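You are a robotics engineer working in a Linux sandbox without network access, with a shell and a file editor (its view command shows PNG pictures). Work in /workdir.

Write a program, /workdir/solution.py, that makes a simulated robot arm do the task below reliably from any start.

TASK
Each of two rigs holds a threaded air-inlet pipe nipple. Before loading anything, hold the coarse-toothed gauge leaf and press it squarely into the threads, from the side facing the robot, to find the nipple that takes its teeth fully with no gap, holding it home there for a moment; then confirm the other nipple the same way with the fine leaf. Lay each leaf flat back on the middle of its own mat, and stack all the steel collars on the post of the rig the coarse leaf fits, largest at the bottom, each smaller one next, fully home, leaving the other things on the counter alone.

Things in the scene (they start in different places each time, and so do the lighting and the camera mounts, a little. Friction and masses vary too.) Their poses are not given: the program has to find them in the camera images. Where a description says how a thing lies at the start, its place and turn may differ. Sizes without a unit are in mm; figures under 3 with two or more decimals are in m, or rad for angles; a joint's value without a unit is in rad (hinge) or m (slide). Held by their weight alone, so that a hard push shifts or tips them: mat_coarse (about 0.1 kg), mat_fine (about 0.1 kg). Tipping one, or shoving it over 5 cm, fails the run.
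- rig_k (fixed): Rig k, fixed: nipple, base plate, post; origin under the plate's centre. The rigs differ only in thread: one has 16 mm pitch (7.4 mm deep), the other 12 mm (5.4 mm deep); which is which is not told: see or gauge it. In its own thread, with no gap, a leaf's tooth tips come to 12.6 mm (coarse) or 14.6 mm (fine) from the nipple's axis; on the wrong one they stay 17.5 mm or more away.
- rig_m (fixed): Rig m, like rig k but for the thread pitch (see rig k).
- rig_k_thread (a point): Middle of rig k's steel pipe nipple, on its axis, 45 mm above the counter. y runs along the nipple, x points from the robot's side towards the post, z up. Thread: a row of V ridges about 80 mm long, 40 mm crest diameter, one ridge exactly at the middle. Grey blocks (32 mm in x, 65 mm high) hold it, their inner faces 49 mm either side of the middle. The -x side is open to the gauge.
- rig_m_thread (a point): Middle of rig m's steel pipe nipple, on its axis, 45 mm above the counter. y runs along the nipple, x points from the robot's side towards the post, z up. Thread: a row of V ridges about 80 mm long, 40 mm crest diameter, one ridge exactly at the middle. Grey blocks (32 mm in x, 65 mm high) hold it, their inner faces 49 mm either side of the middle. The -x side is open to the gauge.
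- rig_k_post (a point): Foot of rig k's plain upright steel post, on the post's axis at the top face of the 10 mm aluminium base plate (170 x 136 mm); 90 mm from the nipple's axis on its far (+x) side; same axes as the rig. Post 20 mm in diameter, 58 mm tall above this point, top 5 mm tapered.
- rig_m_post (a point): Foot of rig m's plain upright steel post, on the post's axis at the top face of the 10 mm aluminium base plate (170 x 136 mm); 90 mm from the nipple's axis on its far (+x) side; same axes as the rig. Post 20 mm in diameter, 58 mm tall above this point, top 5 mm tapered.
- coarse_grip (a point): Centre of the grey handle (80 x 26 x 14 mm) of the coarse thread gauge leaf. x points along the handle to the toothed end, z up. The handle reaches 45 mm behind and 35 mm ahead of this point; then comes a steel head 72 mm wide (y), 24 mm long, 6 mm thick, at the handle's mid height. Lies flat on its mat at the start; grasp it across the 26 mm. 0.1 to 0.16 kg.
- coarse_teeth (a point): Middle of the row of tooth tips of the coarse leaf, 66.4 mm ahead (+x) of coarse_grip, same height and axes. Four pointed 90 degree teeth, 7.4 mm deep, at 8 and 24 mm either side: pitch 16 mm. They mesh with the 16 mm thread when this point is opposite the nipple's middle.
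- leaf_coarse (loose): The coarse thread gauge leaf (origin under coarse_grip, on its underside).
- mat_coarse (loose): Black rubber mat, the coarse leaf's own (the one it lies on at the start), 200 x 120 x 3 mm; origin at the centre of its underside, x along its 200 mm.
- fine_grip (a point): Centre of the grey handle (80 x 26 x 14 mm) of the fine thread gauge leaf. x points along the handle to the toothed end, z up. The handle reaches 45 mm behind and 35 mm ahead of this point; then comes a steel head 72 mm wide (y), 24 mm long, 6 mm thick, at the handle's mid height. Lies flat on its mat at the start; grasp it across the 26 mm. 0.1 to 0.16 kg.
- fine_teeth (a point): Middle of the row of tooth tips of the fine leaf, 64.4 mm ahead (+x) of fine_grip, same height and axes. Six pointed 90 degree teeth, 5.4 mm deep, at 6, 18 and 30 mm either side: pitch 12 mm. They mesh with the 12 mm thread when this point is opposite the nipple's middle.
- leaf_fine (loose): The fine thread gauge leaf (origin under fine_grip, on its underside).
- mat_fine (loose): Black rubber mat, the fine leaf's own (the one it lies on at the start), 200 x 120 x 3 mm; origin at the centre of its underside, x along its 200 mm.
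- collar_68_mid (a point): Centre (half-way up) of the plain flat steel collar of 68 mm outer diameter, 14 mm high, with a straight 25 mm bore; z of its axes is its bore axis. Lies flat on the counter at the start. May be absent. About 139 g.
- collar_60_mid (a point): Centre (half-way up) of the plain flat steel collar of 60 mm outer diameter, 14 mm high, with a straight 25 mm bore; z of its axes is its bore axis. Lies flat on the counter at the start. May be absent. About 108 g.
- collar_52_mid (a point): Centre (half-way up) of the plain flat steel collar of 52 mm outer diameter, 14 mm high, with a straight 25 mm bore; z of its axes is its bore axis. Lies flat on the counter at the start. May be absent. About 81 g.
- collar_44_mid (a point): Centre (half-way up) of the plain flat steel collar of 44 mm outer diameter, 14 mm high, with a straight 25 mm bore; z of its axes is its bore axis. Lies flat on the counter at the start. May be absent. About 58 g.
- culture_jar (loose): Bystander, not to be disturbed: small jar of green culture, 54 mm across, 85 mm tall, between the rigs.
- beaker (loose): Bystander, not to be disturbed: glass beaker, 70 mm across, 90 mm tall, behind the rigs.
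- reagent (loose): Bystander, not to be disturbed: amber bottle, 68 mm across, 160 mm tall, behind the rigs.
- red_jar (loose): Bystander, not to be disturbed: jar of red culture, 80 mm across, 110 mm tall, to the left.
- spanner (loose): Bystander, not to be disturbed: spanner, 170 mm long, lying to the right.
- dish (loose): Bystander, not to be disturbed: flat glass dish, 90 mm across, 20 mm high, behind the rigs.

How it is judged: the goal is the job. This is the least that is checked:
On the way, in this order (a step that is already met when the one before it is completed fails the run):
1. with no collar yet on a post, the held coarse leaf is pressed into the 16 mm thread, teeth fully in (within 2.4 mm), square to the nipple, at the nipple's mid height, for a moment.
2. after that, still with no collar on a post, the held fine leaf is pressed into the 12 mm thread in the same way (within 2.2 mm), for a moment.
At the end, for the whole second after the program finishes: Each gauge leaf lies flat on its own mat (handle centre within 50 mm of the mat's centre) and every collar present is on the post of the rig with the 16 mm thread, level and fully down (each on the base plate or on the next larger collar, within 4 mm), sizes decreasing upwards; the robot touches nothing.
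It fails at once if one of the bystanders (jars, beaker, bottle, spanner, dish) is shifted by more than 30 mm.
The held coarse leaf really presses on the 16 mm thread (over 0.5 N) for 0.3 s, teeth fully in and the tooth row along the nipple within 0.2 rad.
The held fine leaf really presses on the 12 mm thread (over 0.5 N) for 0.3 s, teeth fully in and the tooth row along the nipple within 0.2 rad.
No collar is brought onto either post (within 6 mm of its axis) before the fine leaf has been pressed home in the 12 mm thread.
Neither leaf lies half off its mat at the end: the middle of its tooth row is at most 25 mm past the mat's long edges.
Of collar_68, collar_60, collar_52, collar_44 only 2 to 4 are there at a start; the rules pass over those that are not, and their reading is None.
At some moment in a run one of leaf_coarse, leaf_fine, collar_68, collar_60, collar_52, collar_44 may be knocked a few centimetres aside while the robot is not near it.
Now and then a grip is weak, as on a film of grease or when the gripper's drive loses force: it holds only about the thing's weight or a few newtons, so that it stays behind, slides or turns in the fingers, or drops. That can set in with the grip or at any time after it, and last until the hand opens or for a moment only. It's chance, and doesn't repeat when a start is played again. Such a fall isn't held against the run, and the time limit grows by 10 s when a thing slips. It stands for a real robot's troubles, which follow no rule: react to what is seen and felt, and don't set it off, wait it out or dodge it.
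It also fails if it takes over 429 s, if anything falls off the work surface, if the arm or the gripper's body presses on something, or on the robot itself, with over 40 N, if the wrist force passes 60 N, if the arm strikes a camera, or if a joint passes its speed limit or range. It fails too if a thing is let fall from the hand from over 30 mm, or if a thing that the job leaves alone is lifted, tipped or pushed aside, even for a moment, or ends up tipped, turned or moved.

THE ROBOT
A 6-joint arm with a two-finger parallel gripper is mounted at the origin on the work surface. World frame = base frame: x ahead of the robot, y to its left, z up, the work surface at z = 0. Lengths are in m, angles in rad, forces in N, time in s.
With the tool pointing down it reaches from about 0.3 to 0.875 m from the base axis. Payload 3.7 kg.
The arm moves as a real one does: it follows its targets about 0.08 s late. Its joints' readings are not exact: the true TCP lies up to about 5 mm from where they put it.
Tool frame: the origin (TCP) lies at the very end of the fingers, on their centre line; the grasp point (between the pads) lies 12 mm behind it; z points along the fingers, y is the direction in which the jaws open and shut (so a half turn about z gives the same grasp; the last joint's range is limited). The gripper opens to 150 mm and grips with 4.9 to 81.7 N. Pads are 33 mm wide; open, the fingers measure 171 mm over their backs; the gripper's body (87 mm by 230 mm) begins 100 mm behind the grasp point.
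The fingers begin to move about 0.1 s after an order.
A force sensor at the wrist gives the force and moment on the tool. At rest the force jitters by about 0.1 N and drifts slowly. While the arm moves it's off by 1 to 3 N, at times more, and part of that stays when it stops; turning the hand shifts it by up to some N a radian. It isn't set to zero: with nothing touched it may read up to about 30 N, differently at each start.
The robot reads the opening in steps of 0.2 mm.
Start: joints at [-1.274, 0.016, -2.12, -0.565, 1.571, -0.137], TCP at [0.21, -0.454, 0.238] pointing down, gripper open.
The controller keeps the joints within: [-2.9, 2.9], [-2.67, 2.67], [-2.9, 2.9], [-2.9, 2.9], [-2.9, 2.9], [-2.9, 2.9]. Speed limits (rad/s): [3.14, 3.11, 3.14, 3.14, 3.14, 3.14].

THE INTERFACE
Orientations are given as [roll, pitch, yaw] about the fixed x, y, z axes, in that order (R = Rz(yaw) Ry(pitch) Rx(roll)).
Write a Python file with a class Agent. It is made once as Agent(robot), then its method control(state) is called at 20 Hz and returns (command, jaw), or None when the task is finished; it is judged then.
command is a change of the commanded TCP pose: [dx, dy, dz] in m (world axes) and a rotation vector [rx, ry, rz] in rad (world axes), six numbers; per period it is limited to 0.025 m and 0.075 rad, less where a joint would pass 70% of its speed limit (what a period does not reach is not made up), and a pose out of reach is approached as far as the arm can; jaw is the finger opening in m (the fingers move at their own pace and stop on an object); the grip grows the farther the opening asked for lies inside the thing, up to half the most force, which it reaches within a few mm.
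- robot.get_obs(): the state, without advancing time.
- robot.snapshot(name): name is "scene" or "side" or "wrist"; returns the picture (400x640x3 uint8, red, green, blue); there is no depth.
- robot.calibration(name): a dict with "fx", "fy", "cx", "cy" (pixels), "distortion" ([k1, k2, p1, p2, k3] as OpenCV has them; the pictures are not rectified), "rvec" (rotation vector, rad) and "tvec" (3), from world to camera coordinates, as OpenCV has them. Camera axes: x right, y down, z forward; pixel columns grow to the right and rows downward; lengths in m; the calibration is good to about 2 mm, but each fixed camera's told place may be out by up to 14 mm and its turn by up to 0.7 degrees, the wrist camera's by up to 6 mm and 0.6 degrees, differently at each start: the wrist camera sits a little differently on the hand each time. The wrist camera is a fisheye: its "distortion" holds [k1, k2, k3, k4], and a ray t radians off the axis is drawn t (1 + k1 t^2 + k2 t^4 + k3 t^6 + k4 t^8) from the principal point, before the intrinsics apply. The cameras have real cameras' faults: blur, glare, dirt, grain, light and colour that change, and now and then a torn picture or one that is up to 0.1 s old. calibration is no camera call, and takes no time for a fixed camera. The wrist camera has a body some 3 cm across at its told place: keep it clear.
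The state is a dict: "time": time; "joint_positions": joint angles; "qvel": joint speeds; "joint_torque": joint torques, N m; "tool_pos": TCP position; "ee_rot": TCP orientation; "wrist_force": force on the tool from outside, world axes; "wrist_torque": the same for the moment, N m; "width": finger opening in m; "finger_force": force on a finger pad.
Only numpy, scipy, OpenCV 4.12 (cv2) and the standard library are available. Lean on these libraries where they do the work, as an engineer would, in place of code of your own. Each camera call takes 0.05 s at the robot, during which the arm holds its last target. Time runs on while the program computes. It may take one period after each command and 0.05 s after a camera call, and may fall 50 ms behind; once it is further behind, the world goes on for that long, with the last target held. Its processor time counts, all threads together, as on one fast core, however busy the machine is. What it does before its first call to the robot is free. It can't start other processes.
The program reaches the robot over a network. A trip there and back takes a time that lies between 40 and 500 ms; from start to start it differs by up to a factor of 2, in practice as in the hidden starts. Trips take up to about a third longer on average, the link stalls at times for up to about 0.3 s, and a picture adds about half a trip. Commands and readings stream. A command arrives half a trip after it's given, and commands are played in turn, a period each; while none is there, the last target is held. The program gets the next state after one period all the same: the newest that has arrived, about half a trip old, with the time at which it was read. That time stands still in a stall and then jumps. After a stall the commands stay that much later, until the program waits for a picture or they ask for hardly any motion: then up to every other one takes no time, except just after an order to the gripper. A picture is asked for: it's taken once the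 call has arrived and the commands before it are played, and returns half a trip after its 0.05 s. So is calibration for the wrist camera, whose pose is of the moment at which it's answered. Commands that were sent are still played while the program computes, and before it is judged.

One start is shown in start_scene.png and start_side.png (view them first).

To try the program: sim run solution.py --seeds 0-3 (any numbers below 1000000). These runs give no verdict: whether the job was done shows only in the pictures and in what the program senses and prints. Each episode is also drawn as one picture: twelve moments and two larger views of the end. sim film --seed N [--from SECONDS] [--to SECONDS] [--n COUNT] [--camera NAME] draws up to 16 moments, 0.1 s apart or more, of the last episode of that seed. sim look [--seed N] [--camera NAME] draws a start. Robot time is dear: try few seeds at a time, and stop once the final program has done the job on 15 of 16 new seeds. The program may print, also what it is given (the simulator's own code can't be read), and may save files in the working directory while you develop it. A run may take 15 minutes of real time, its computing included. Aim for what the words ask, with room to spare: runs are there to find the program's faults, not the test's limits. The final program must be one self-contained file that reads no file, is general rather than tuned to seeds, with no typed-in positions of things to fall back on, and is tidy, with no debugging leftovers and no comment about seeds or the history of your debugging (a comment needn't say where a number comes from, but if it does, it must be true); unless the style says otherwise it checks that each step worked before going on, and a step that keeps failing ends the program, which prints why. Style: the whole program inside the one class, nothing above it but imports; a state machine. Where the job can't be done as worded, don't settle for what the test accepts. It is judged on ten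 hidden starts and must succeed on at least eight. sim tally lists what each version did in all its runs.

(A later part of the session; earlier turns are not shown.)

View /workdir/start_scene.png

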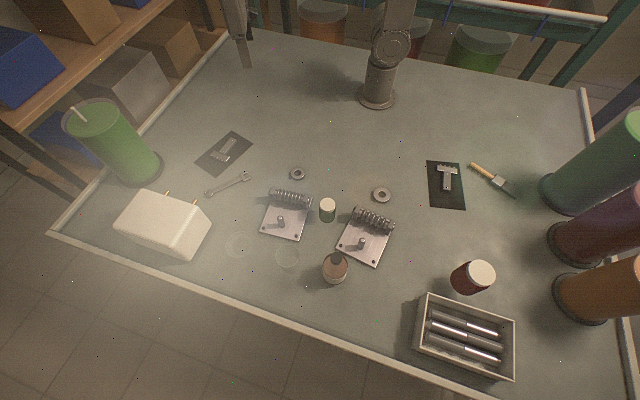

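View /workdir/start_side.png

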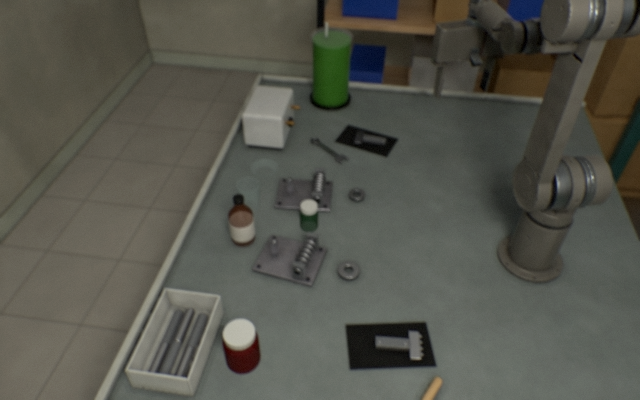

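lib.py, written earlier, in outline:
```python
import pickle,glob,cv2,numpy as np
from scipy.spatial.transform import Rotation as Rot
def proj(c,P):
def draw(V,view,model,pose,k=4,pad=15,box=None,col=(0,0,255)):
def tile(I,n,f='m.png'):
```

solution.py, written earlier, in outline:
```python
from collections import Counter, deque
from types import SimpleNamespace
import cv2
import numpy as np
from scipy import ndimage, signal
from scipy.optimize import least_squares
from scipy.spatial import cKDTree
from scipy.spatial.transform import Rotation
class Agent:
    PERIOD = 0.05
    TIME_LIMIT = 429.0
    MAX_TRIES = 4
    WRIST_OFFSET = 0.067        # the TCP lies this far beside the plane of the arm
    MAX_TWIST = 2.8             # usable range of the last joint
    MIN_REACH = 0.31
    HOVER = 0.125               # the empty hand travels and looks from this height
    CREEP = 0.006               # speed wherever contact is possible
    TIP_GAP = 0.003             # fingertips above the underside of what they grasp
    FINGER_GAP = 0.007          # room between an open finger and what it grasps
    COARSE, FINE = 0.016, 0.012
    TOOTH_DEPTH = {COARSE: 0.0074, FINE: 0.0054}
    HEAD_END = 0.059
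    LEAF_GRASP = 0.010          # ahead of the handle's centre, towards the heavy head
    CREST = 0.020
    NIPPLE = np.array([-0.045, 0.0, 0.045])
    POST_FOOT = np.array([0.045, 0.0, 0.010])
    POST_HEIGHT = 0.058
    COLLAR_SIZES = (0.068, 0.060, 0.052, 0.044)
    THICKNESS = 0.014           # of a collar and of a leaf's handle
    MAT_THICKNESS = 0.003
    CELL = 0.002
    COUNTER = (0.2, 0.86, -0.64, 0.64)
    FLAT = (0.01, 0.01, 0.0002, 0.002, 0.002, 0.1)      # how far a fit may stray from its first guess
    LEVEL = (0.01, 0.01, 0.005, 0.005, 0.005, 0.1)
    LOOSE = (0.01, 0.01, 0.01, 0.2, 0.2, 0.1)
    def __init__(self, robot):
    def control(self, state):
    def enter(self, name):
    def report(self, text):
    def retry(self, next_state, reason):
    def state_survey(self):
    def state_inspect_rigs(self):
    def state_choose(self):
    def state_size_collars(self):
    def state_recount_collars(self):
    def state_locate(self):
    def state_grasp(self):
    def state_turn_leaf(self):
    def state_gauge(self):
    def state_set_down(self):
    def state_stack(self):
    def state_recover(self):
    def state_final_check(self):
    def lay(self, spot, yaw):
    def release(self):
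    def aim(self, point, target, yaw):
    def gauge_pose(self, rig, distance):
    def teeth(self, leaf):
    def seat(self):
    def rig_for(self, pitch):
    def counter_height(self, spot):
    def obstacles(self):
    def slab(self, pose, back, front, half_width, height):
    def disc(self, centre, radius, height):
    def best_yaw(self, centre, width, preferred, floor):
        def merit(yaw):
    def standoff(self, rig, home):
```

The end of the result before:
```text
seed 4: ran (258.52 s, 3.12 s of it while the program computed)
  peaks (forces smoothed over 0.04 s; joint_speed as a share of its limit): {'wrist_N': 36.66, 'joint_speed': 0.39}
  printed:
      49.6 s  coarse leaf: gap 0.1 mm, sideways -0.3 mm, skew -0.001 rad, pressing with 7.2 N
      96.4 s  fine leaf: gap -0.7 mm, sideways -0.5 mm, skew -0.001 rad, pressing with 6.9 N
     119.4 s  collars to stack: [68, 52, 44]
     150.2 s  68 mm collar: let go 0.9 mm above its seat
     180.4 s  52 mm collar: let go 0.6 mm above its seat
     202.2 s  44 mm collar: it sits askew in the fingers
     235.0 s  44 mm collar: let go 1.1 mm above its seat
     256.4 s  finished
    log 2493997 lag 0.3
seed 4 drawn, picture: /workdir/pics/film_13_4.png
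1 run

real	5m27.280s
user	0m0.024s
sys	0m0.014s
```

```bash
cd /workdir; cat > an.py <<'E'
import sys
from lib import *
from solution import Agent
A=Agent(None)
def get(tag): return pickle.load(open('r/%s.pkl'%tag,'rb'))
def view(D,v):
    im,lens,fe,_,_=D['imgs'][v[0]]; w=A.make_view(im,lens,v[1],fe); w.hand=v[2]; w.clear=np.unpackbits(v[3]).reshape(400,640).astype('f4'); return w
def pic(D,f,S=420):
    w=view(D,f['views'][0]); uv=A.project(w,A.on(f['pose'],f['edges'][:,:3])); c=(uv.min(0)+uv.max(0))/2; h=int(np.ptp(uv,axis=0).max()/2+14)
    x0,y0=int(np.clip(c[0]-h,0,640-2*h)),int(np.clip(c[1]-h,0,max(0,400-2*h)))
    im=draw(A,w,f['edges'],f['pose'],k=S/2/h,box=(x0,y0,x0+2*h,y0+2*h))
    cv2.putText(im,'%.0f %s %.2f'%(f['t'],f['who'],f['q']),(3,14),0,.5,(0,255,255),1); return im
if __name__=='__main__':
    D=get(sys.argv[1]); t0,t1=(float(sys.argv[2]),float(sys.argv[3])) if len(sys.argv)>3 else (0,999)
    who=sys.argv[4].split(',') if len(sys.argv)>4 else None
    print(' '.join('%s@%.0f'%(n,t) for t,n in D['names']))
    F=[f for f in D['fits'] if t0<=f['t']<=t1 and (not who or f['who'] in who)]
    for f in F: print('%6.1f %-20s q=%.2f'%(f['t'],f['who'],f['q']),(f['pose']*1000).round(1),'d',((f['pose']-f['guess'])*1000).round(1))
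    L=D['log'];Fz=np.array([l['wrist_force'] for l in L]);k=np.linalg.norm(Fz-np.median(Fz,0),axis=1)
    last=-9
    for i in np.where(k>12)[0]:
        if L[i]['time']-last>3: j=i+k[i:i+40].argmax(); print('force',round(L[j]['time'],1),L[j]['name'],k[j].round(1))
        last=L[i]['time']
    G=[f for i,f in enumerate(F) if i==len(F)-1 or (F[i+1]['who'],F[i+1]['t'])!=(f['t'] and f['who'],f['t'])]
    if G: tile([pic(D,f) for f in G[:20]],5 if len(G)>12 else 4)
E
python3 an.py 2493997 | cut -c1-170; python3 an.py 2493997 0 999 check_grip >/dev/null
```

View /workdir/m.png

View /workdir/pics/film_13_4.png

```text
survey@0 inspect_rigs@12 choose@19 locate@19 grasp@21 gauge@32 set_down@52 choose@65 locate@65 grasp@69 gauge@79 set_down@99 choose@113 size_collars@113 choose@122 locate
  11.9 calibrate_on_fingers q=0.98 [ 1.2  0.5 -5.7  1.3  0.5  3.2] d [ 1.2  0.5 -5.7  1.3  0.5  3.2]
  16.1 state_inspect_rigs   q=0.93 [658.9 126.8   2.1  -1.5  -1.   89.9] d [ 0.9  0.8  2.1 -1.5 -1.   9.9]
  16.1 state_inspect_rigs   q=0.23 [658.9 126.7   1.7  -1.5  -1.   89.9] d [ 0.  -0.1 -0.4  0.  -0.  -0. ]
  16.1 state_inspect_rigs   q=0.60 [659.1 126.7   2.3  -1.5  -1.   89.9] d [ 0.2 -0.1  0.3  0.   0.  -0.1]
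  18.6 state_inspect_rigs   q=0.92 [ 601.1 -148.2    2.2    0.3   -1.9    0.2] d [-0.9 -0.2  2.2  0.3 -1.9  0.2]
  18.6 state_inspect_rigs   q=0.63 [ 601.6 -148.2    2.     0.3   -1.9    0.2] d [ 0.5 -0.  -0.2 -0.   0.  -0. ]
  18.6 state_inspect_rigs   q=0.19 [ 601.2 -148.2    1.8    0.3   -1.9    0.2] d [ 0.  -0.1 -0.4  0.  -0.   0.1]
  20.6 measure_mat          q=0.98 [ 477.2 -322.8    1.8   -1.3    1.3   74. ] d [-0.8  1.2  1.8 -1.3  1.3 24.8]
  20.6 measure              q=0.92 [ 482.  -327.9    4.6   -0.    -0.3 2839.4] d [ -0.8  -1.5  -0.1  -0.   -0.3 -19. ]
  31.9 check_grip           q=0.93 [ 482.5 -328.1   30.6   -3.4   -7.6 2839.1] d [ 0.5 -0.2  0.9 -3.4 -7.7 -0.4]
  31.9 check_grip           q=0.92 [ 482.7 -328.2   30.    -0.    -0.2 2838. ] d [ 0.2 -0.1  0.2 -0.1 -0.2 -1.1]
  38.1 check_grip           q=0.64 [ 466.  -148.8   66.8  -23.   -14.7   11.1] d [  0.5  -0.6  -2.9 -22.9 -14.5  11. ]
  38.1 check_grip           q=0.63 [ 466.2 -148.    69.7   -0.1   -0.2    9.1] d [ 0.2  0.7 -0.  -0.  -0.  -2. ]
  38.1 measure_rig          q=0.73 [ 601.6 -147.9    2.5   -0.4   -1.1    1.1] d [ 0.4  0.3  0.3 -0.6  0.8  0.9]
  42.0 check_grip           q=0.60 [ 464.  -147.8   40.5   18.7   37.3  -15.3] d [ -1.9   0.2   0.3  18.5  37.1 -14.8]
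  42.0 check_grip           q=0.57 [ 464.6 -148.2   40.1    0.2    0.2  -11.5] d [ 0.6 -0.4 -0.1  0.1  0.1  3.7]
  42.0 measure_rig          q=0.73 [ 601.5 -147.8    2.8   -1.5   -1.3    0.9] d [-0.   0.1  0.3 -1.1 -0.2 -0.1]
  49.6 check_grip           q=0.63 [ 477.9 -148.7   36.5  -24.9  -64.3   10.7] d [  0.4  -0.8  -3.4 -24.8 -67.3  10.3]
  49.6 check_grip           q=0.60 [ 477.3 -148.    39.9   -0.1    3.    -1.3] d [ -0.6   0.7  -0.1   0.   -0.  -11.9]
  49.6 measure_rig          q=0.70 [ 601.6 -147.8    2.6   -1.5   -3.4    0.2] d [ 0.1 -0.  -0.2 -0.  -2.1 -0.7]
  65.1 measure_mat          q=0.98 [ 477.3 -323.2    2.2   -1.3    0.4   73.7] d [ 0.  -0.3  0.5 -1.3  0.4 -0.3]
  65.1 measure              q=0.90 [ 468.3 -324.     5.2    0.    -0.6   78.7] d [ 0.5 -1.3 -0.1  0.  -0.6 20.3]
  68.6 measure_mat          q=0.98 [ 432.3  284.     1.4   -1.5   -1.7 -454.2] d [  0.3  -0.    1.4  -1.5  -1.7 -23.4]
  68.6 measure              q=0.95 [ 451.   264.4    4.5   -0.1   -0.7 2436.9] d [ -1.5  -0.3   0.1  -0.1  -0.7 -21.5]
  79.1 check_grip           q=0.96 [ 451.2  264.2   32.5  -23.7   32.7 2442.8] d [  0.2  -0.1   2.9 -23.7  32.8   6.1]
  79.1 check_grip           q=0.91 [ 451.   264.3   29.9   -0.1   -0.3 2443.8] d [-0.2  0.1  0.3 -0.2 -0.2  1. ]
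  84.0 check_grip           q=0.68 [526.  115.3  71.4  39.4  12.4  87.1] d [ 0.2  0.5  1.8 39.5 12.5 -2.8]
  84.0 check_grip           q=0.67 [526.  114.7  69.7  -0.1  -0.3  94.1] d [ 0.  -0.6  0.1  0.  -0.1  7. ]
  84.0 measure_rig          q=0.73 [659.1 127.1   2.5   1.5   0.6  91.5] d [0.2 0.3 0.5 3.  1.6 1.6]
  89.3 check_grip           q=0.59 [526.8 115.1  40.7  -1.4 -32.6  93.6] d [  0.7   0.1   0.4  -1.3 -32.6   1.8]
  89.3 check_grip           q=0.57 [526.2 114.9  40.4  -0.1  -0.1  91.8] d [-0.6 -0.2  0.1 -0.  -0.2 -1.9]
  89.3 measure_rig          q=0.68 [659.1 127.2   2.7   0.4  -0.9  90.1] d [ 0.1  0.1  0.2 -1.1 -1.5 -1.4]
  96.4 check_grip           q=0.57 [537.2 116.5  39.5  36.8 -47.7  84.3] d [  0.9   0.4  -0.3  36.9 -50.3  -5.9]
  96.4 check_grip           q=0.54 [536.4 115.6  39.8   0.    2.5  89.6] d [-0.8 -0.9  0.   0.1 -0.   5.3]
  96.4 measure_rig          q=0.71 [659.1 127.1   2.8  -0.3   0.8  90.9] d [-0.  -0.   0.  -0.7  1.6  0.8]
 112.6 measure_mat          q=0.98 [ 432.3  283.9    1.4   -1.3   -2.2 -454.2] d [-0.  -0.1  0.  -1.3 -2.2  0.1]
 112.6 measure              q=0.96 [ 423.4  288.8    4.5    0.2   -0.6 -459.3] d [ -0.4   1.    0.    0.2  -0.6 -17.7]
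 115.4 size_collar          q=0.37 [ 453.9 -102.2    2.5    0.    -0.    -0.8] d [-0.1 -0.2  0.   0.  -0.  -0.8]
 115.4 size_collar          q=0.35 [ 453.9 -102.3    2.5   -0.    -0.     0.9] d [-0.1 -0.3  0.  -0.  -0.   0.9]
 115.4 size_collar          q=0.60 [ 454.1 -101.8    2.5    0.    -0.    -1.9] d [ 0.1  0.2  0.1  0.  -0.  -1.9]
 115.4 size_collar          q=0.60 [ 453.9 -101.1    2.4    0.     0.   205.3] d [ -0.1   0.9  -0.    0.    0.  205.3]
 117.2 size_collar          q=0.56 [430.5   1.2   2.3   0.    0.    6.3] d [ 0.5 -0.8  0.   0.   0.   6.3]
 117.2 size_collar          q=0.43 [430.    1.1   2.4   0.    0.   -0.7] d [ 0.  -0.9  0.   0.   0.  -0.7]
 117.2 size_collar          q=0.37 [430.3   1.3   2.3   0.   -0.    1.4] d [ 0.3 -0.7  0.   0.  -0.   1.4]
 117.2 size_collar          q=0.35 [430.2   1.1   2.4   0.    0.    5.9] d [ 0.2 -0.9  0.   0.   0.   5.9]
 119.4 size_collar          q=0.37 [500.7 114.2   2.3  -0.    0.    1. ] d [-1.3  0.2  0.  -0.   0.   1. ]
 119.4 size_collar          q=0.63 [501.  114.4   2.3   0.   -0.   -0.7] d [-1.   0.4  0.   0.  -0.  -0.7]
 119.4 size_collar          q=0.63 [500.7 114.8   2.3  -0.    0.   14.1] d [-1.3  0.8  0.  -0.   0.  14.1]
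 119.4 size_collar          q=0.42 [500.6 114.3   2.3  -0.    0.   -3.8] d [-1.4  0.3  0.  -0.   0.  -3.8]
 122.3 measure_rig          q=0.81 [ 601.4 -148.6    2.3   -1.3    7.9   -0.2] d [-0.2 -0.8 -0.3  0.2 11.3 -0.5]
 125.1 measure              q=0.60 [430.6   0.9   2.2   0.    0.  219.3] d [  0.1  -0.2  -0.    0.    0.  219.3]
 127.1 measure              q=0.66 [431.1   2.1  -1.   82.3 -28.2 173.5] d [  0.5   1.2  -3.2  82.3 -28.2 -45.9]
 127.1 measure              q=0.66 [431.    2.   -0.9  76.7 -24.4 184.3] d [  0.5   1.1 -15.1  76.6 -24.4 -35. ]
 127.1 measure              q=0.53 [ 431.5   -1.3    8.3 -283.9  -45.8  103.5] d [   0.9   -2.3  -17.9 -283.9  -45.9 -115.8]
 127.1 measure              q=0.45 [431.3   0.4  19.9 -98.7 -33.1 218.6] d [  0.7  -0.5 -22.3 -98.7 -33.2  -0.8]
 135.9 check_grip           q=0.50 [ 430.     0.9   26.2  -70.2  -69.6 -154.9] d [ -0.6  -0.2  -1.1 -70.1 -69.6  -1.3]
 135.9 check_grip           q=0.47 [ 429.7   -0.6   27.2    0.    -0.1 -154.9] d [-0.3 -1.4 -0.1  0.1 -0.1 -0. ]
 140.0 check_grip           q=0.48 [ 648.4 -147.8   79.9  -32.7  -45.5   -1.5] d [  1.2   0.9  -2.3 -32.8 -45.3  -0.4]
 140.0 check_grip           q=0.43 [ 648.2 -146.9   82.1    0.1   -0.2   -1.5] d [-0.2  0.9 -0.   0.  -0.  -0. ]
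 154.9 measure_rig          q=0.81 [ 601.5 -148.6    2.4   -1.    10.9   -0.3] d [ 0.  -0.   0.1  0.3  3.  -0.1]
 154.9 seen_on_post         q=0.65 [ 646.3 -149.7   11.9   -0.    -0.   -18.4] d [  1.3   0.4  -0.   -0.   -0.  -18.4]
 154.9 seen_on_post         q=0.61 [ 646.1 -149.2   11.9    0.     0.    98. ] d [ 1.1 -2.  -0.   0.   0.  98. ]
 154.9 seen_on_post         q=0.65 [ 648.5 -149.8   12.    -0.    -0.    -1.1] d [ 0.5  0.4  0.1 -0.  -0.  -1.1]
 154.9 seen_on_post         q=0.55 [ 648.  -148.    11.9    0.    -0.    35.1] d [-0.  -0.8 -0.   0.  -0.  35.1]
 157.4 measure              q=0.62 [500.8 115.3   2.2   0.    0.   11.6] d [ 0.1  0.4 -0.   0.   0.  11.6]
 166.0 check_grip           q=0.55 [ 501.7  113.3   25.7  -17.1 -103.5   94.8] d [   0.9   -2.1   -1.6  -17.2 -103.5   -0.9]
 166.0 check_grip           q=0.45 [502.1 113.9  27.3   0.   -0.   94.8] d [ 0.4  0.6 -0.  -0.  -0.1 -0. ]
 170.6 check_grip           q=0.52 [ 647.2 -148.7   80.7  -53.5  -44.3   -1.1] d [ -0.2  -0.1  -1.5 -53.5 -44.2  -0.6]
 170.6 check_grip           q=0.47 [ 647.2 -148.2   82.1   -0.1   -0.2   -1.1] d [-0.1  0.5 -0.1 -0.  -0.1 -0. ]
 185.0 measure_rig          q=0.79 [ 601.5 -148.6    2.4   -1.5   13.2   -0.5] d [ 0.   0.  -0.  -0.5  2.3 -0.2]
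 185.0 seen_on_post         q=0.40 [ 644.4 -150.1   25.8   -0.     0.     2.9] d [-0.8 -0.   0.  -0.   0.   2.9]
 185.0 seen_on_post         q=0.57 [ 646.2 -148.    25.8   -0.     0.     0. ] d [ 0.9 -0.9 -0.  -0.   0.   0. ]
 185.0 seen_on_post         q=0.61 [ 648.1 -150.2   25.8   -0.     0.    98.1] d [-0.2 -0.1 -0.  -0.   0.  98.1]
 185.0 seen_on_post         q=0.58 [ 647.8 -147.    25.8    0.    -0.  -110.2] d [  -0.5    0.1   -0.     0.    -0.  -110.2]
 187.5 measure              q=0.60 [ 454.2 -103.3    2.3   -0.    -0.    62.5] d [ 0.3 -2.2 -0.  -0.  -0.  62.5]
 189.2 measure              q=0.67 [ 454.7 -101.3   -3.5  138.9  -40.1  120.6] d [  0.5   2.   -5.9 138.9 -40.1  58.1]
 189.2 measure              q=0.63 [ 453.  -104.3    1.8  -86.5  108.1  -20.1] d [ -1.2  -1.  -12.5 -86.4 108.1 -82.6]
 189.2 measure              q=0.56 [ 454.9 -106.5    7.7 -360.   -20.8   88.6] d [   0.8   -3.2  -18.6 -360.   -20.8   26.1]
 189.2 measure              q=0.43 [ 458.4  -99.3   33.7  225.4 -321.7  -81.8] d [   4.3    4.    -8.6  225.4 -321.7 -144.3]
 198.0 check_grip           q=0.55 [ 455.5 -105.2   30.6   -8.  -131.7 -368.1] d [   1.2   -1.9    3.1   -7.9 -131.7   -0.4]
 198.0 check_grip           q=0.44 [ 454.6 -103.7   27.4   -0.1    0.1 -368.1] d [-0.8  1.5 -0.  -0.   0.   0. ]
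 202.2 check_grip           q=0.52 [ 645.5 -149.1   75.5   -1.6   -9.7   -0. ] d [ -2.   -0.5  -6.2  -1.7 -10.1  -0. ]
 214.2 measure              q=0.61 [ 454.7 -102.6    2.3   -0.     0.   -23.8] d [  1.    1.1  -0.   -0.    0.  -23.8]
 222.7 check_grip           q=0.56 [ 456.2 -104.6   30.4  -14.3 -142.1 -366.7] d [   1.5   -2.     3.   -14.2 -142.1   -0.5]
 222.7 check_grip           q=0.43 [ 455.2 -103.3   27.4   -0.1    0.  -366.7] d [-0.9  1.4  0.  -0.   0.   0. ]
 226.8 check_grip           q=0.56 [ 649.1 -149.5   82.7  -55.3  -88.9   -1.2] d [  1.6  -1.    1.  -55.4 -89.2  -1. ]
 226.8 check_grip           q=0.48 [ 648.1 -149.6   81.7    0.1    0.3   -1.2] d [-1.  -0.1 -0.   0.  -0.1 -0. ]
 238.6 measure_rig          q=0.80 [ 601.5 -148.6    2.5   -2.6   14.5   -0.8] d [ 0.  -0.   0.2 -1.1  1.3 -0.3]
 238.6 seen_on_post         q=0.42 [ 645.4 -149.8   39.9   -0.     0.    -0.2] d [-0.2  0.2  0.  -0.   0.  -0.2]
 238.6 seen_on_post         q=0.61 [ 646.9 -146.1   39.9   -0.     0.    -5.2] d [ 1.3  1.   0.  -0.   0.  -5.2]
 238.6 seen_on_post         q=0.46 [ 648.7 -149.7   39.9   -0.    -0.    -0. ] d [ 0.2  0.4  0.  -0.  -0.  -0. ]
 238.6 seen_on_post         q=0.66 [ 647.5 -145.9   39.9    0.     0.    33.7] d [-1.   1.1  0.   0.   0.  33.7]
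 252.9 measure_mat          q=0.98 [ 432.3  283.9    1.5   -1.5   -1.9 -454.1] d [ 0.   0.   0.  -1.5 -1.9  0. ]
 252.9 measure              q=0.95 [ 423.4  288.8    4.6    0.2   -0.7 -459.6] d [  0.1   0.9   0.    0.2  -0.7 -18. ]
 256.4 measure_mat          q=0.98 [ 477.2 -323.     1.7   -0.5    0.5   74.1] d [-0.   0.2 -0.5 -0.5  0.5  0.4]
 256.4 measure              q=0.90 [ 468.2 -323.9    4.7   -0.    -0.6   79.1] d [-0.  -1.4 -0.1 -0.  -0.6 20.7]
force 60.2 set_down 27.1
force 107.1 set_down 37.5
force 148.8 stack 13.3
force 179.4 stack 13.7
force 209.6 set_down 19.1
force 233.5 stack 14.1
```

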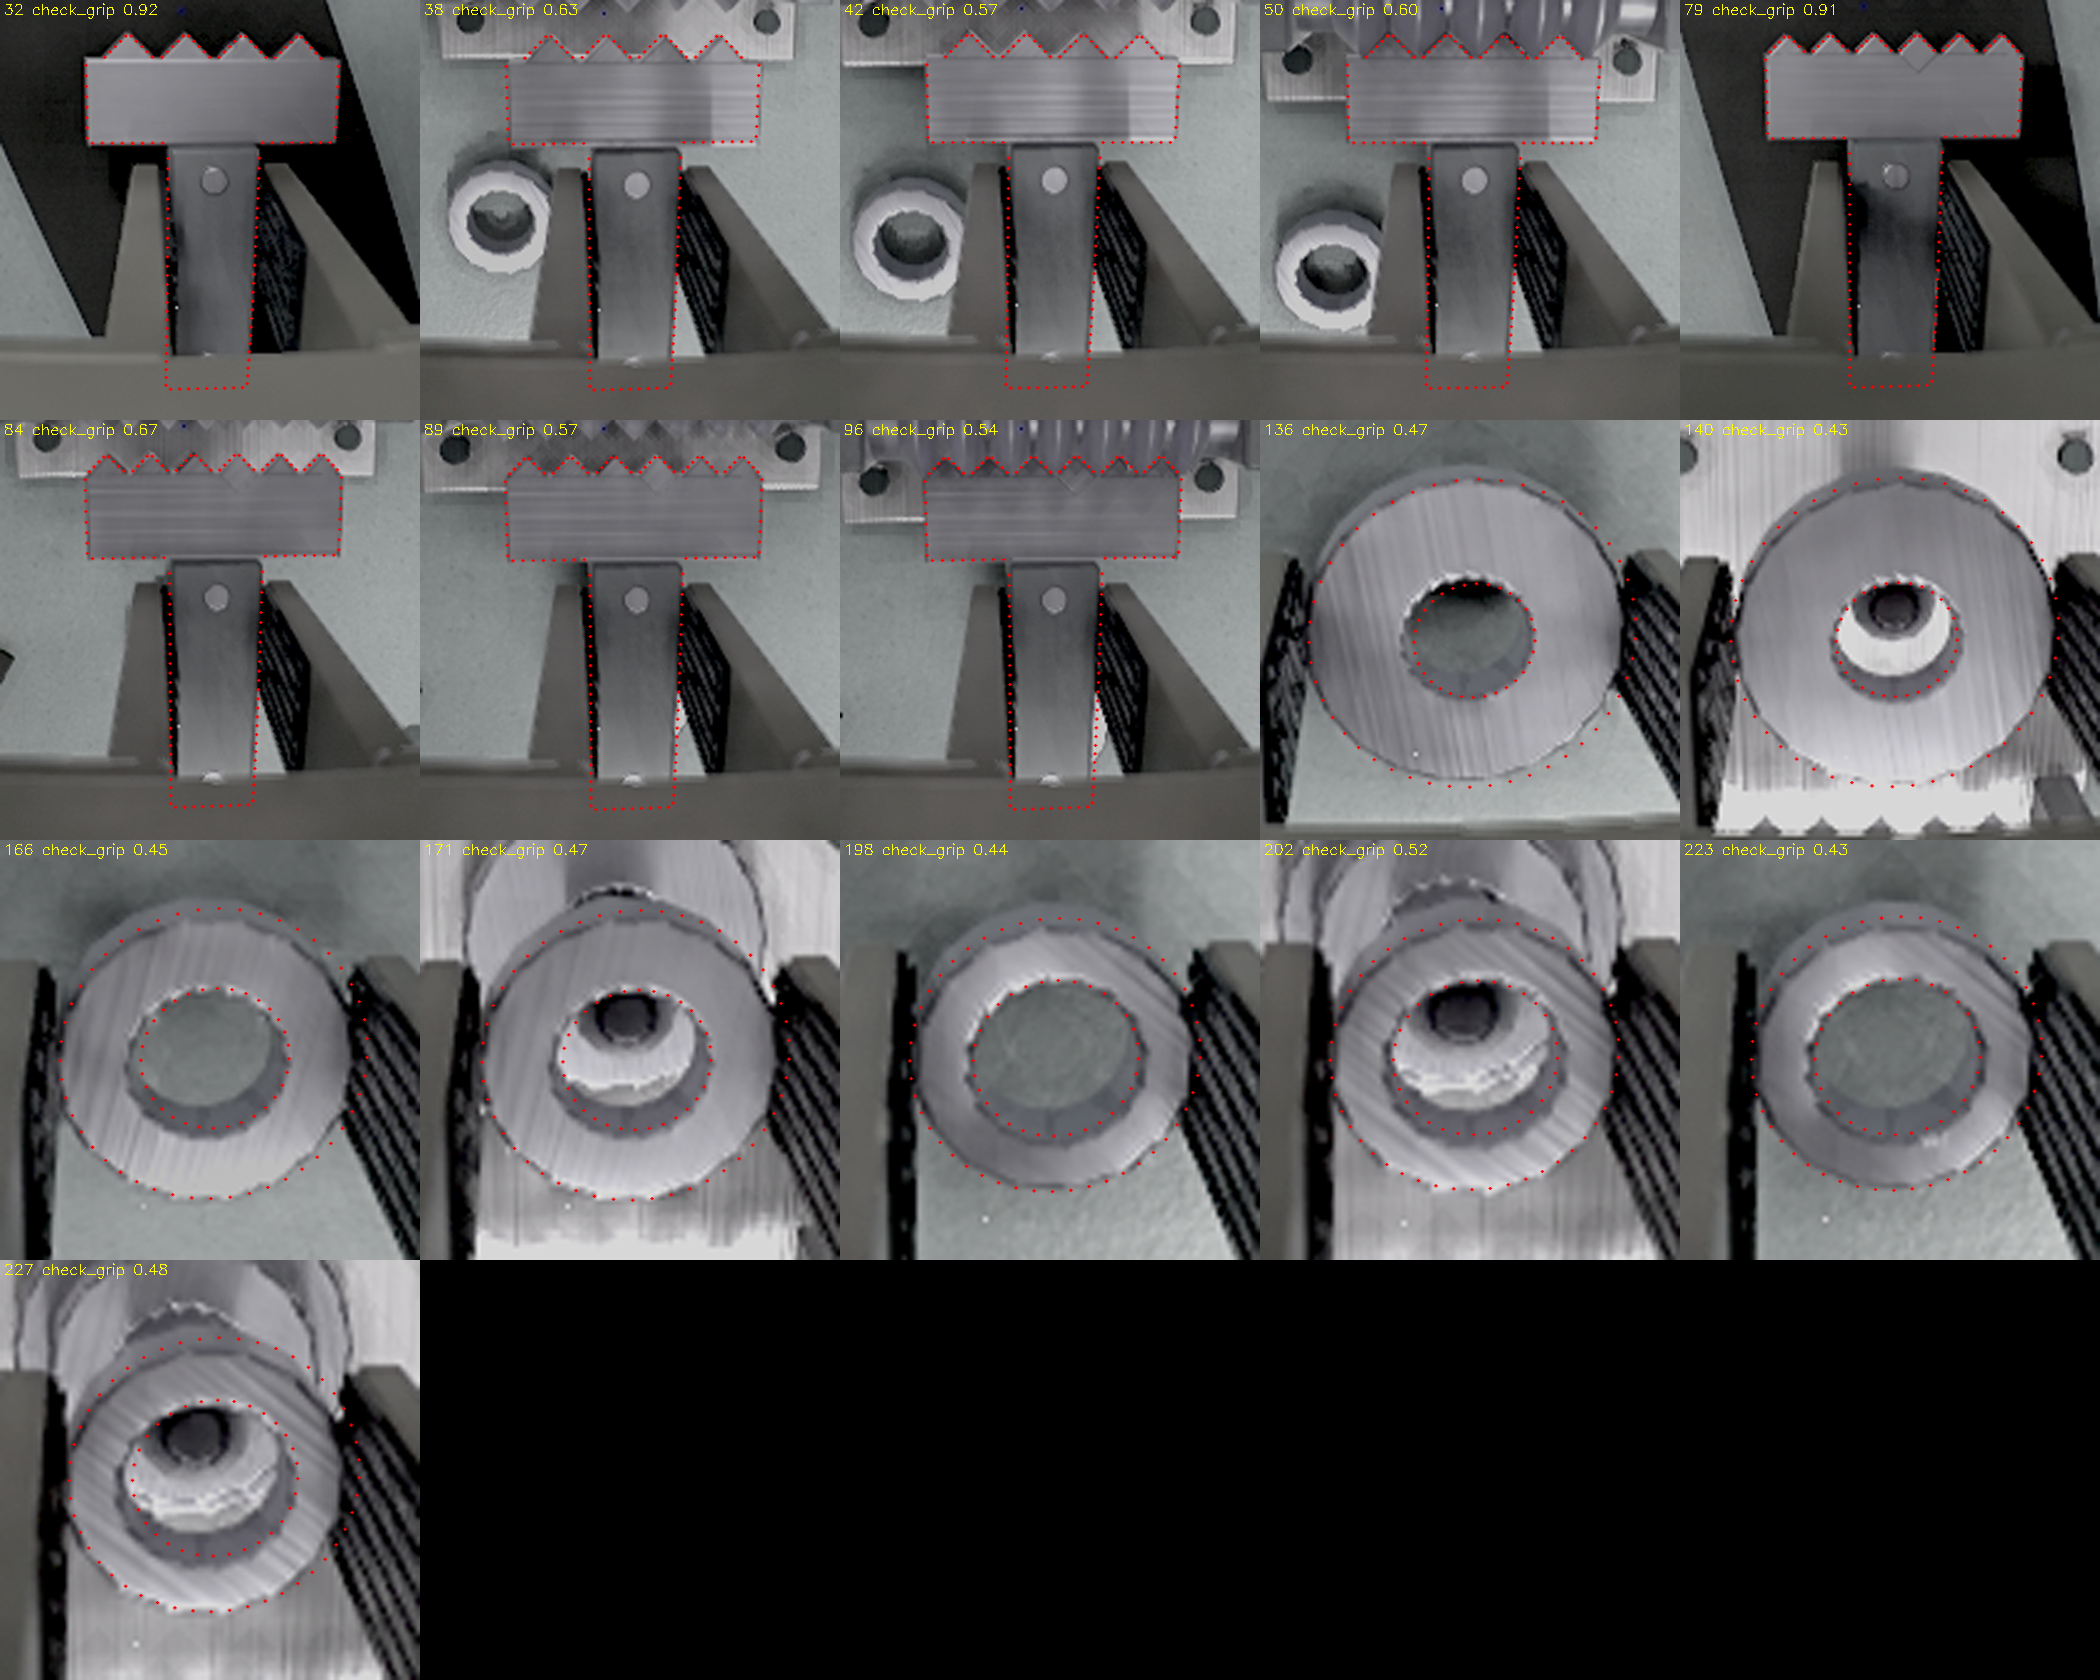

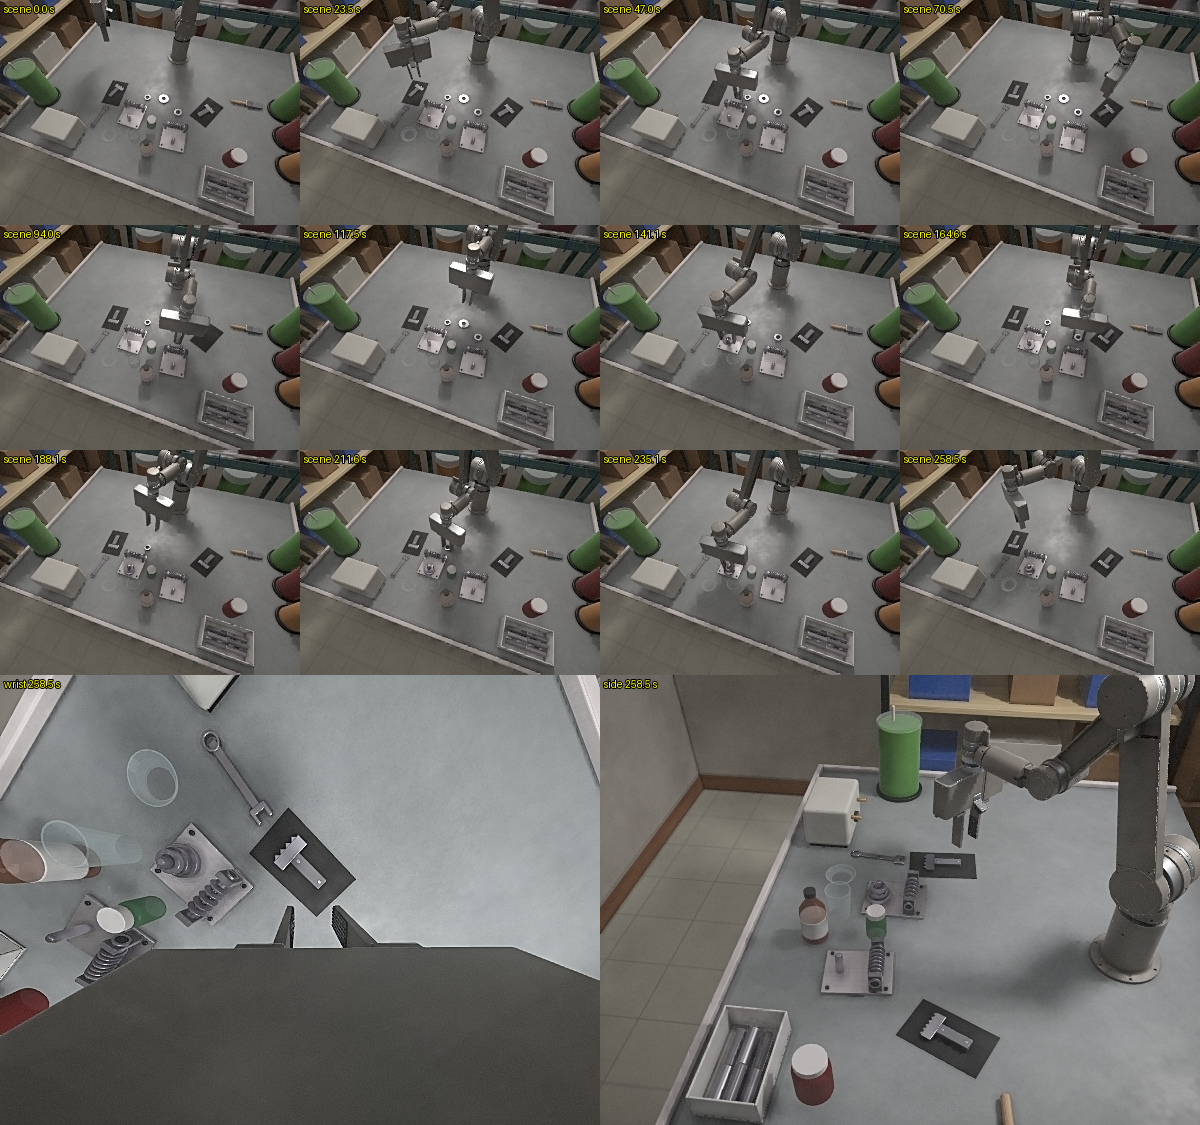

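```bash
cd /workdir; cat > v.py <<'E'
from an import *
D=get('2493997')
F=[f for f in D['fits'] if f['who'] in('size_collar','seen_on_post')][::4]
I=[]
for f in F:
    g=dict(f);g['edges']=A.circle(0,0,.014,.036,0,4);I.append(pic(D,g,500))
    if f['who']=='size_collar':
        w=view(D,f['views'][0]);out=[]
        for r in np.arange(.010,.038,.0005):
            m=A.match_edges(w,A.circle(0,0,.014,r,0,64),f['pose'],1.5);out.append('%.1f:%.0f'%(r*1000,100*(m.strength*np.exp(-.5*(m.offset/.5)**2)).mean()))
        print(*out)
tile(I,3)
for l in D['log']:
    if 105<l['time']<109: print(round(l['time'],2),l['at'][2].round(4),l['tool_pos'][2].round(4),l['wrist_force'].round(1),l['width'],round(l['finger_force'],1))
E
python3 v.py
```

View /workdir/m.png

```text
10.0:3 10.5:3 11.0:3 11.5:3 12.0:19 12.5:61 13.0:91 13.5:64 14.0:22 14.5:4 15.0:6 15.5:10 16.0:9 16.5:7 17.0:7 17.5:9 18.0:13 18.5:13 19.0:11 19.5:19 20.0:48 20.5:71 21.0:66 21.5:38 22.0:15 22.5:16 23.0:25 23.5:27 24.0:23 24.5:19 25.0:15 25.5:21 26.0:35 26.5:43 27.0:38 27.5:25 28.0:13 28.5:6 29.0:3 29.5:3 30.0:3 30.5:4 31.0:4 31.5:4 32.0:4 32.5:3 33.0:3 33.5:4 34.0:4 34.5:4 35.0:3 35.5:4 36.0:4 36.5:4 37.0:4 37.5:6
10.0:5 10.5:2 11.0:1 11.5:3 12.0:21 12.5:65 13.0:92 13.5:60 14.0:18 14.5:4 15.0:6 15.5:6 16.0:4 16.5:2 17.0:2 17.5:2 18.0:3 18.5:4 19.0:5 19.5:4 20.0:3 20.5:3 21.0:3 21.5:2 22.0:2 22.5:2 23.0:3 23.5:4 24.0:4 24.5:3 25.0:3 25.5:4 26.0:5 26.5:4 27.0:3 27.5:4 28.0:5 28.5:6 29.0:6 29.5:6 30.0:9 30.5:13 31.0:14 31.5:20 32.0:43 32.5:70 33.0:70 33.5:41 34.0:14 34.5:8 35.0:15 35.5:23 36.0:26 36.5:23 37.0:22 37.5:27
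10.0:1 10.5:1 11.0:0 11.5:4 12.0:25 12.5:69 13.0:88 13.5:56 14.0:18 14.5:4 15.0:7 15.5:10 16.0:9 16.5:6 17.0:7 17.5:8 18.0:8 18.5:6 19.0:5 19.5:5 20.0:4 20.5:4 21.0:5 21.5:6 22.0:9 22.5:11 23.0:10 23.5:16 24.0:38 24.5:64 25.0:69 25.5:48 26.0:21 26.5:13 27.0:18 27.5:19 28.0:18 28.5:23 29.0:30 29.5:33 30.0:34 30.5:29 31.0:20 31.5:10 32.0:5 32.5:3 33.0:1 33.5:2 34.0:4 34.5:6 35.0:6 35.5:6 36.0:5 36.5:4 37.0:3 37.5:3
105.03 0.0136 0.0179 [-7.  -0.8 -4.1] 0.025781000000000002 40.8
105.08 0.013 0.0173 [-7.3 -1.2 -4.5] 0.025781000000000002 40.8
105.12 0.0124 0.0167 [-7.4 -1.2 -4. ] 0.025781000000000002 40.8
105.17 0.0118 0.0161 [-6.7 -0.8 -3.4] 0.025781000000000002 40.8
105.22 0.0118 0.0155 [-6.9 -1.2 -4. ] 0.025781000000000002 40.8
105.28 0.0118 0.015 [-7.3 -1.  -4.4] 0.025781000000000002 40.8
105.33 0.0118 0.0144 [-7.5 -1.2 -4.5] 0.025781000000000002 40.8
105.37 0.0118 0.0139 [-7.4 -1.3 -4. ] 0.025781000000000002 40.8
105.42 0.0118 0.0133 [-7.4 -1.3 -3.7] 0.025781000000000002 40.8
105.47 0.0118 0.0127 [-7.3 -1.2 -4.2] 0.025781000000000002 40.8
105.53 0.0118 0.012 [-6.9 -1.1 -4.1] 0.025781000000000002 40.8
105.57 0.0118 0.0117 [-7.1 -0.7 -4.1] 0.025781000000000002 40.8
105.62 0.0118 0.0116 [-7.2 -1.  -3.8] 0.025781000000000002 40.8
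105.67 0.0118 0.0116 [-6.8 -1.  -3.8] 0.025781000000000002 40.8
105.72 0.0115 0.0116 [-6.7 -1.4 -3.9] 0.025781000000000002 40.8
105.78 0.0112 0.0116 [-7.2 -1.2 -3.8] 0.025781000000000002 40.8
105.83 0.0109 0.0116 [-6.9 -1.5 -3.8] 0.025781000000000002 40.8
105.86 0.0106 0.0116 [-7.1 -1.1 -4. ] 0.025781000000000002 40.8
105.92 0.0103 0.0116 [-7.3 -1.3 -3.8] 0.025781000000000002 40.8
105.96 0.01 0.0116 [-7.  -1.5 -3.8] 0.025781000000000002 40.8
106.03 0.0097 0.0117 [-7.2 -1.5 -4. ] 0.025781000000000002 40.8
106.07 0.0094 0.0118 [-7.3 -1.4 -3.6] 0.025781000000000002 40.8
106.11 0.0091 0.0118 [-7.1 -1.5 -3.7] 0.025781000000000002 40.8
106.17 0.0088 0.0115 [-7.2 -1.1 -4.1] 0.025781000000000002 40.8
106.2 0.0085 0.0113 [-6.9 -1.3 -3.9] 0.025781000000000002 40.8
106.27 0.0082 0.0108 [-6.9 -1.3 -4. ] 0.025781000000000002 40.8
106.33 0.0079 0.0103 [-6.6 -1.5 -3.9] 0.025781000000000002 40.8
106.38 0.0076 0.0099 [-7.  -1.6 -3.9] 0.025781000000000002 40.8
106.42 0.0073 0.0096 [-7.2 -1.3 -4. ] 0.025781000000000002 40.8
106.47 0.007 0.0093 [-7.2 -1.4 -3.8] 0.025781000000000002 40.8
106.53 0.0067 0.0089 [-7.2 -1.1 -4. ] 0.025781000000000002 40.8
106.58 0.0064 0.0086 [-7.2 -1.4 -4.2] 0.025781000000000002 40.8
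106.62 0.0061 0.0084 [-7.1 -1.6 -4.1] 0.025781000000000002 40.8
106.67 0.0058 0.0081 [-7.1 -1.4 -4.1] 0.025781000000000002 40.8
106.72 0.0055 0.0078 [-7.1 -1.1 -4. ] 0.025781000000000002 40.8
106.78 0.0055 0.0075 [-13.3  -3.9   5.4] 0.025781000000000002 40.8
106.82 0.0055 0.0075 [-15.2  -4.1   9.7] 0.025781000000000002 40.9
106.87 0.0055 0.0074 [-17.9  -5.1  13.5] 0.025781000000000002 40.9
106.92 0.0055 0.0074 [-18.6  -5.6  16.8] 0.025781000000000002 40.9
106.97 0.0055 0.0074 [-22.4  -7.2  22. ] 0.025781000000000002 40.9
107.03 0.0055 0.0073 [-22.6  -7.6  25. ] 0.025781000000000002 40.9
107.08 0.0055 0.0073 [-25.2  -8.8  28.9] 0.025781000000000002 40.9
107.12 0.0055 0.0073 [-25.2  -8.5  28.4] 0.025781000000000002 40.9
107.17 0.0055 0.0073 [-24.9  -8.3  27.9] 0.025781000000000002 40.9
107.22 0.0055 0.0073 [-25.   -8.1  27.8] 0.025781000000000002 40.9
107.28 0.0055 0.0073 [-25.   -8.4  27.8] 0.025781000000000002 40.9
107.31 0.0055 0.0073 [-24.8  -8.1  27.7] 0.025781000000000002 40.9
107.38 0.0055 0.0073 [-24.9  -8.4  27.7] 0.025781000000000002 40.9
107.42 0.0055 0.0073 [-24.9  -8.2  28. ] 0.025781000000000002 40.9
107.47 0.0055 0.0073 [-24.7  -8.2  27.9] 0.025781000000000002 40.9
107.52 0.0058 0.0073 [-24.7  -8.2  27.9] 0.025781000000000002 40.9
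107.58 0.0064 0.0073 [-24.6  -8.3  28. ] 0.025781000000000002 40.9
107.62 0.007 0.0073 [-25.1  -8.1  27.8] 0.025781000000000002 40.9
107.66 0.0073 0.0073 [-24.7  -8.2  27.9] 0.025781000000000002 40.9
107.72 0.0073 0.0073 [-24.7  -8.1  27.8] 0.025781000000000002 40.9
107.76 0.0073 0.0073 [-24.9  -8.2  27.8] 0.025781000000000002 40.9
107.83 0.0073 0.0073 [-24.8  -8.1  27.5] 0.025781000000000002 40.9
107.86 0.0073 0.0073 [-24.7  -8.2  27.9] 0.025781000000000002 40.9
107.92 0.0073 0.0074 [-17.8  -5.   19.2] 0.025781000000000002 40.9
107.97 0.0073 0.0075 [-13.3  -3.4   9.6] 0.025781000000000002 40.9
108.01 0.0073 0.0075 [-12.5  -3.1   7.9] 0.025781000000000002 40.9
108.07 0.0073 0.0075 [-12.7  -3.2   8. ] 0.025781000000000002 40.9
108.12 0.0073 0.0075 [-13.1  -3.3   8.7] 0.025781000000000002 40.9
108.17 0.0073 0.0075 [-12.9  -3.2   8.5] 0.025781000000000002 40.9
108.22 0.0073 0.0075 [-12.9  -3.2   8.6] 0.025781000000000002 40.9
108.28 0.0073 0.0075 [-12.9  -3.2   8.8] 0.025781000000000002 40.9
108.31 0.0073 0.0075 [-12.8  -3.3   8.6] 0.025781000000000002 40.9
108.38 0.0073 0.0075 [-12.6  -3.3   8.9] 0.025781000000000002 40.9
108.4 0.0073 0.0075 [-13.   -3.4   8.9] 0.025781000000000002 40.9
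108.47 0.0073 0.0073 [-7.  -1.6 -2.3] 0.030653 0.0
108.53 0.0073 0.0072 [-7.2 -1.3 -2.8] 0.034104 0.0
108.55 0.0073 0.0072 [-7.  -1.4 -2.6] 0.034916 0.0
108.55 0.0073 0.0072 [-7.  -1.4 -2.6] 0.034916 0.0
108.55 0.0073 0.0072 [-7.  -1.4 -2.6] 0.034916 0.0
108.55 0.0073 0.0072 [-7.  -1.4 -2.6] 0.034916 0.0
108.78 0.0073 0.0071 [-7.2 -1.1 -2.7] 0.035931 0.0
108.82 0.0073 0.0071 [-7.3 -1.1 -2.8] 0.035931 0.0
108.88 0.0073 0.0071 [-7.2 -1.2 -2.6] 0.035931 0.0
108.91 0.0077 0.0071 [-7.3 -1.5 -2.7] 0.035931 0.0
108.97 0.0086 0.0071 [-7.4 -1.  -2.7] 0.035931 0.0
```

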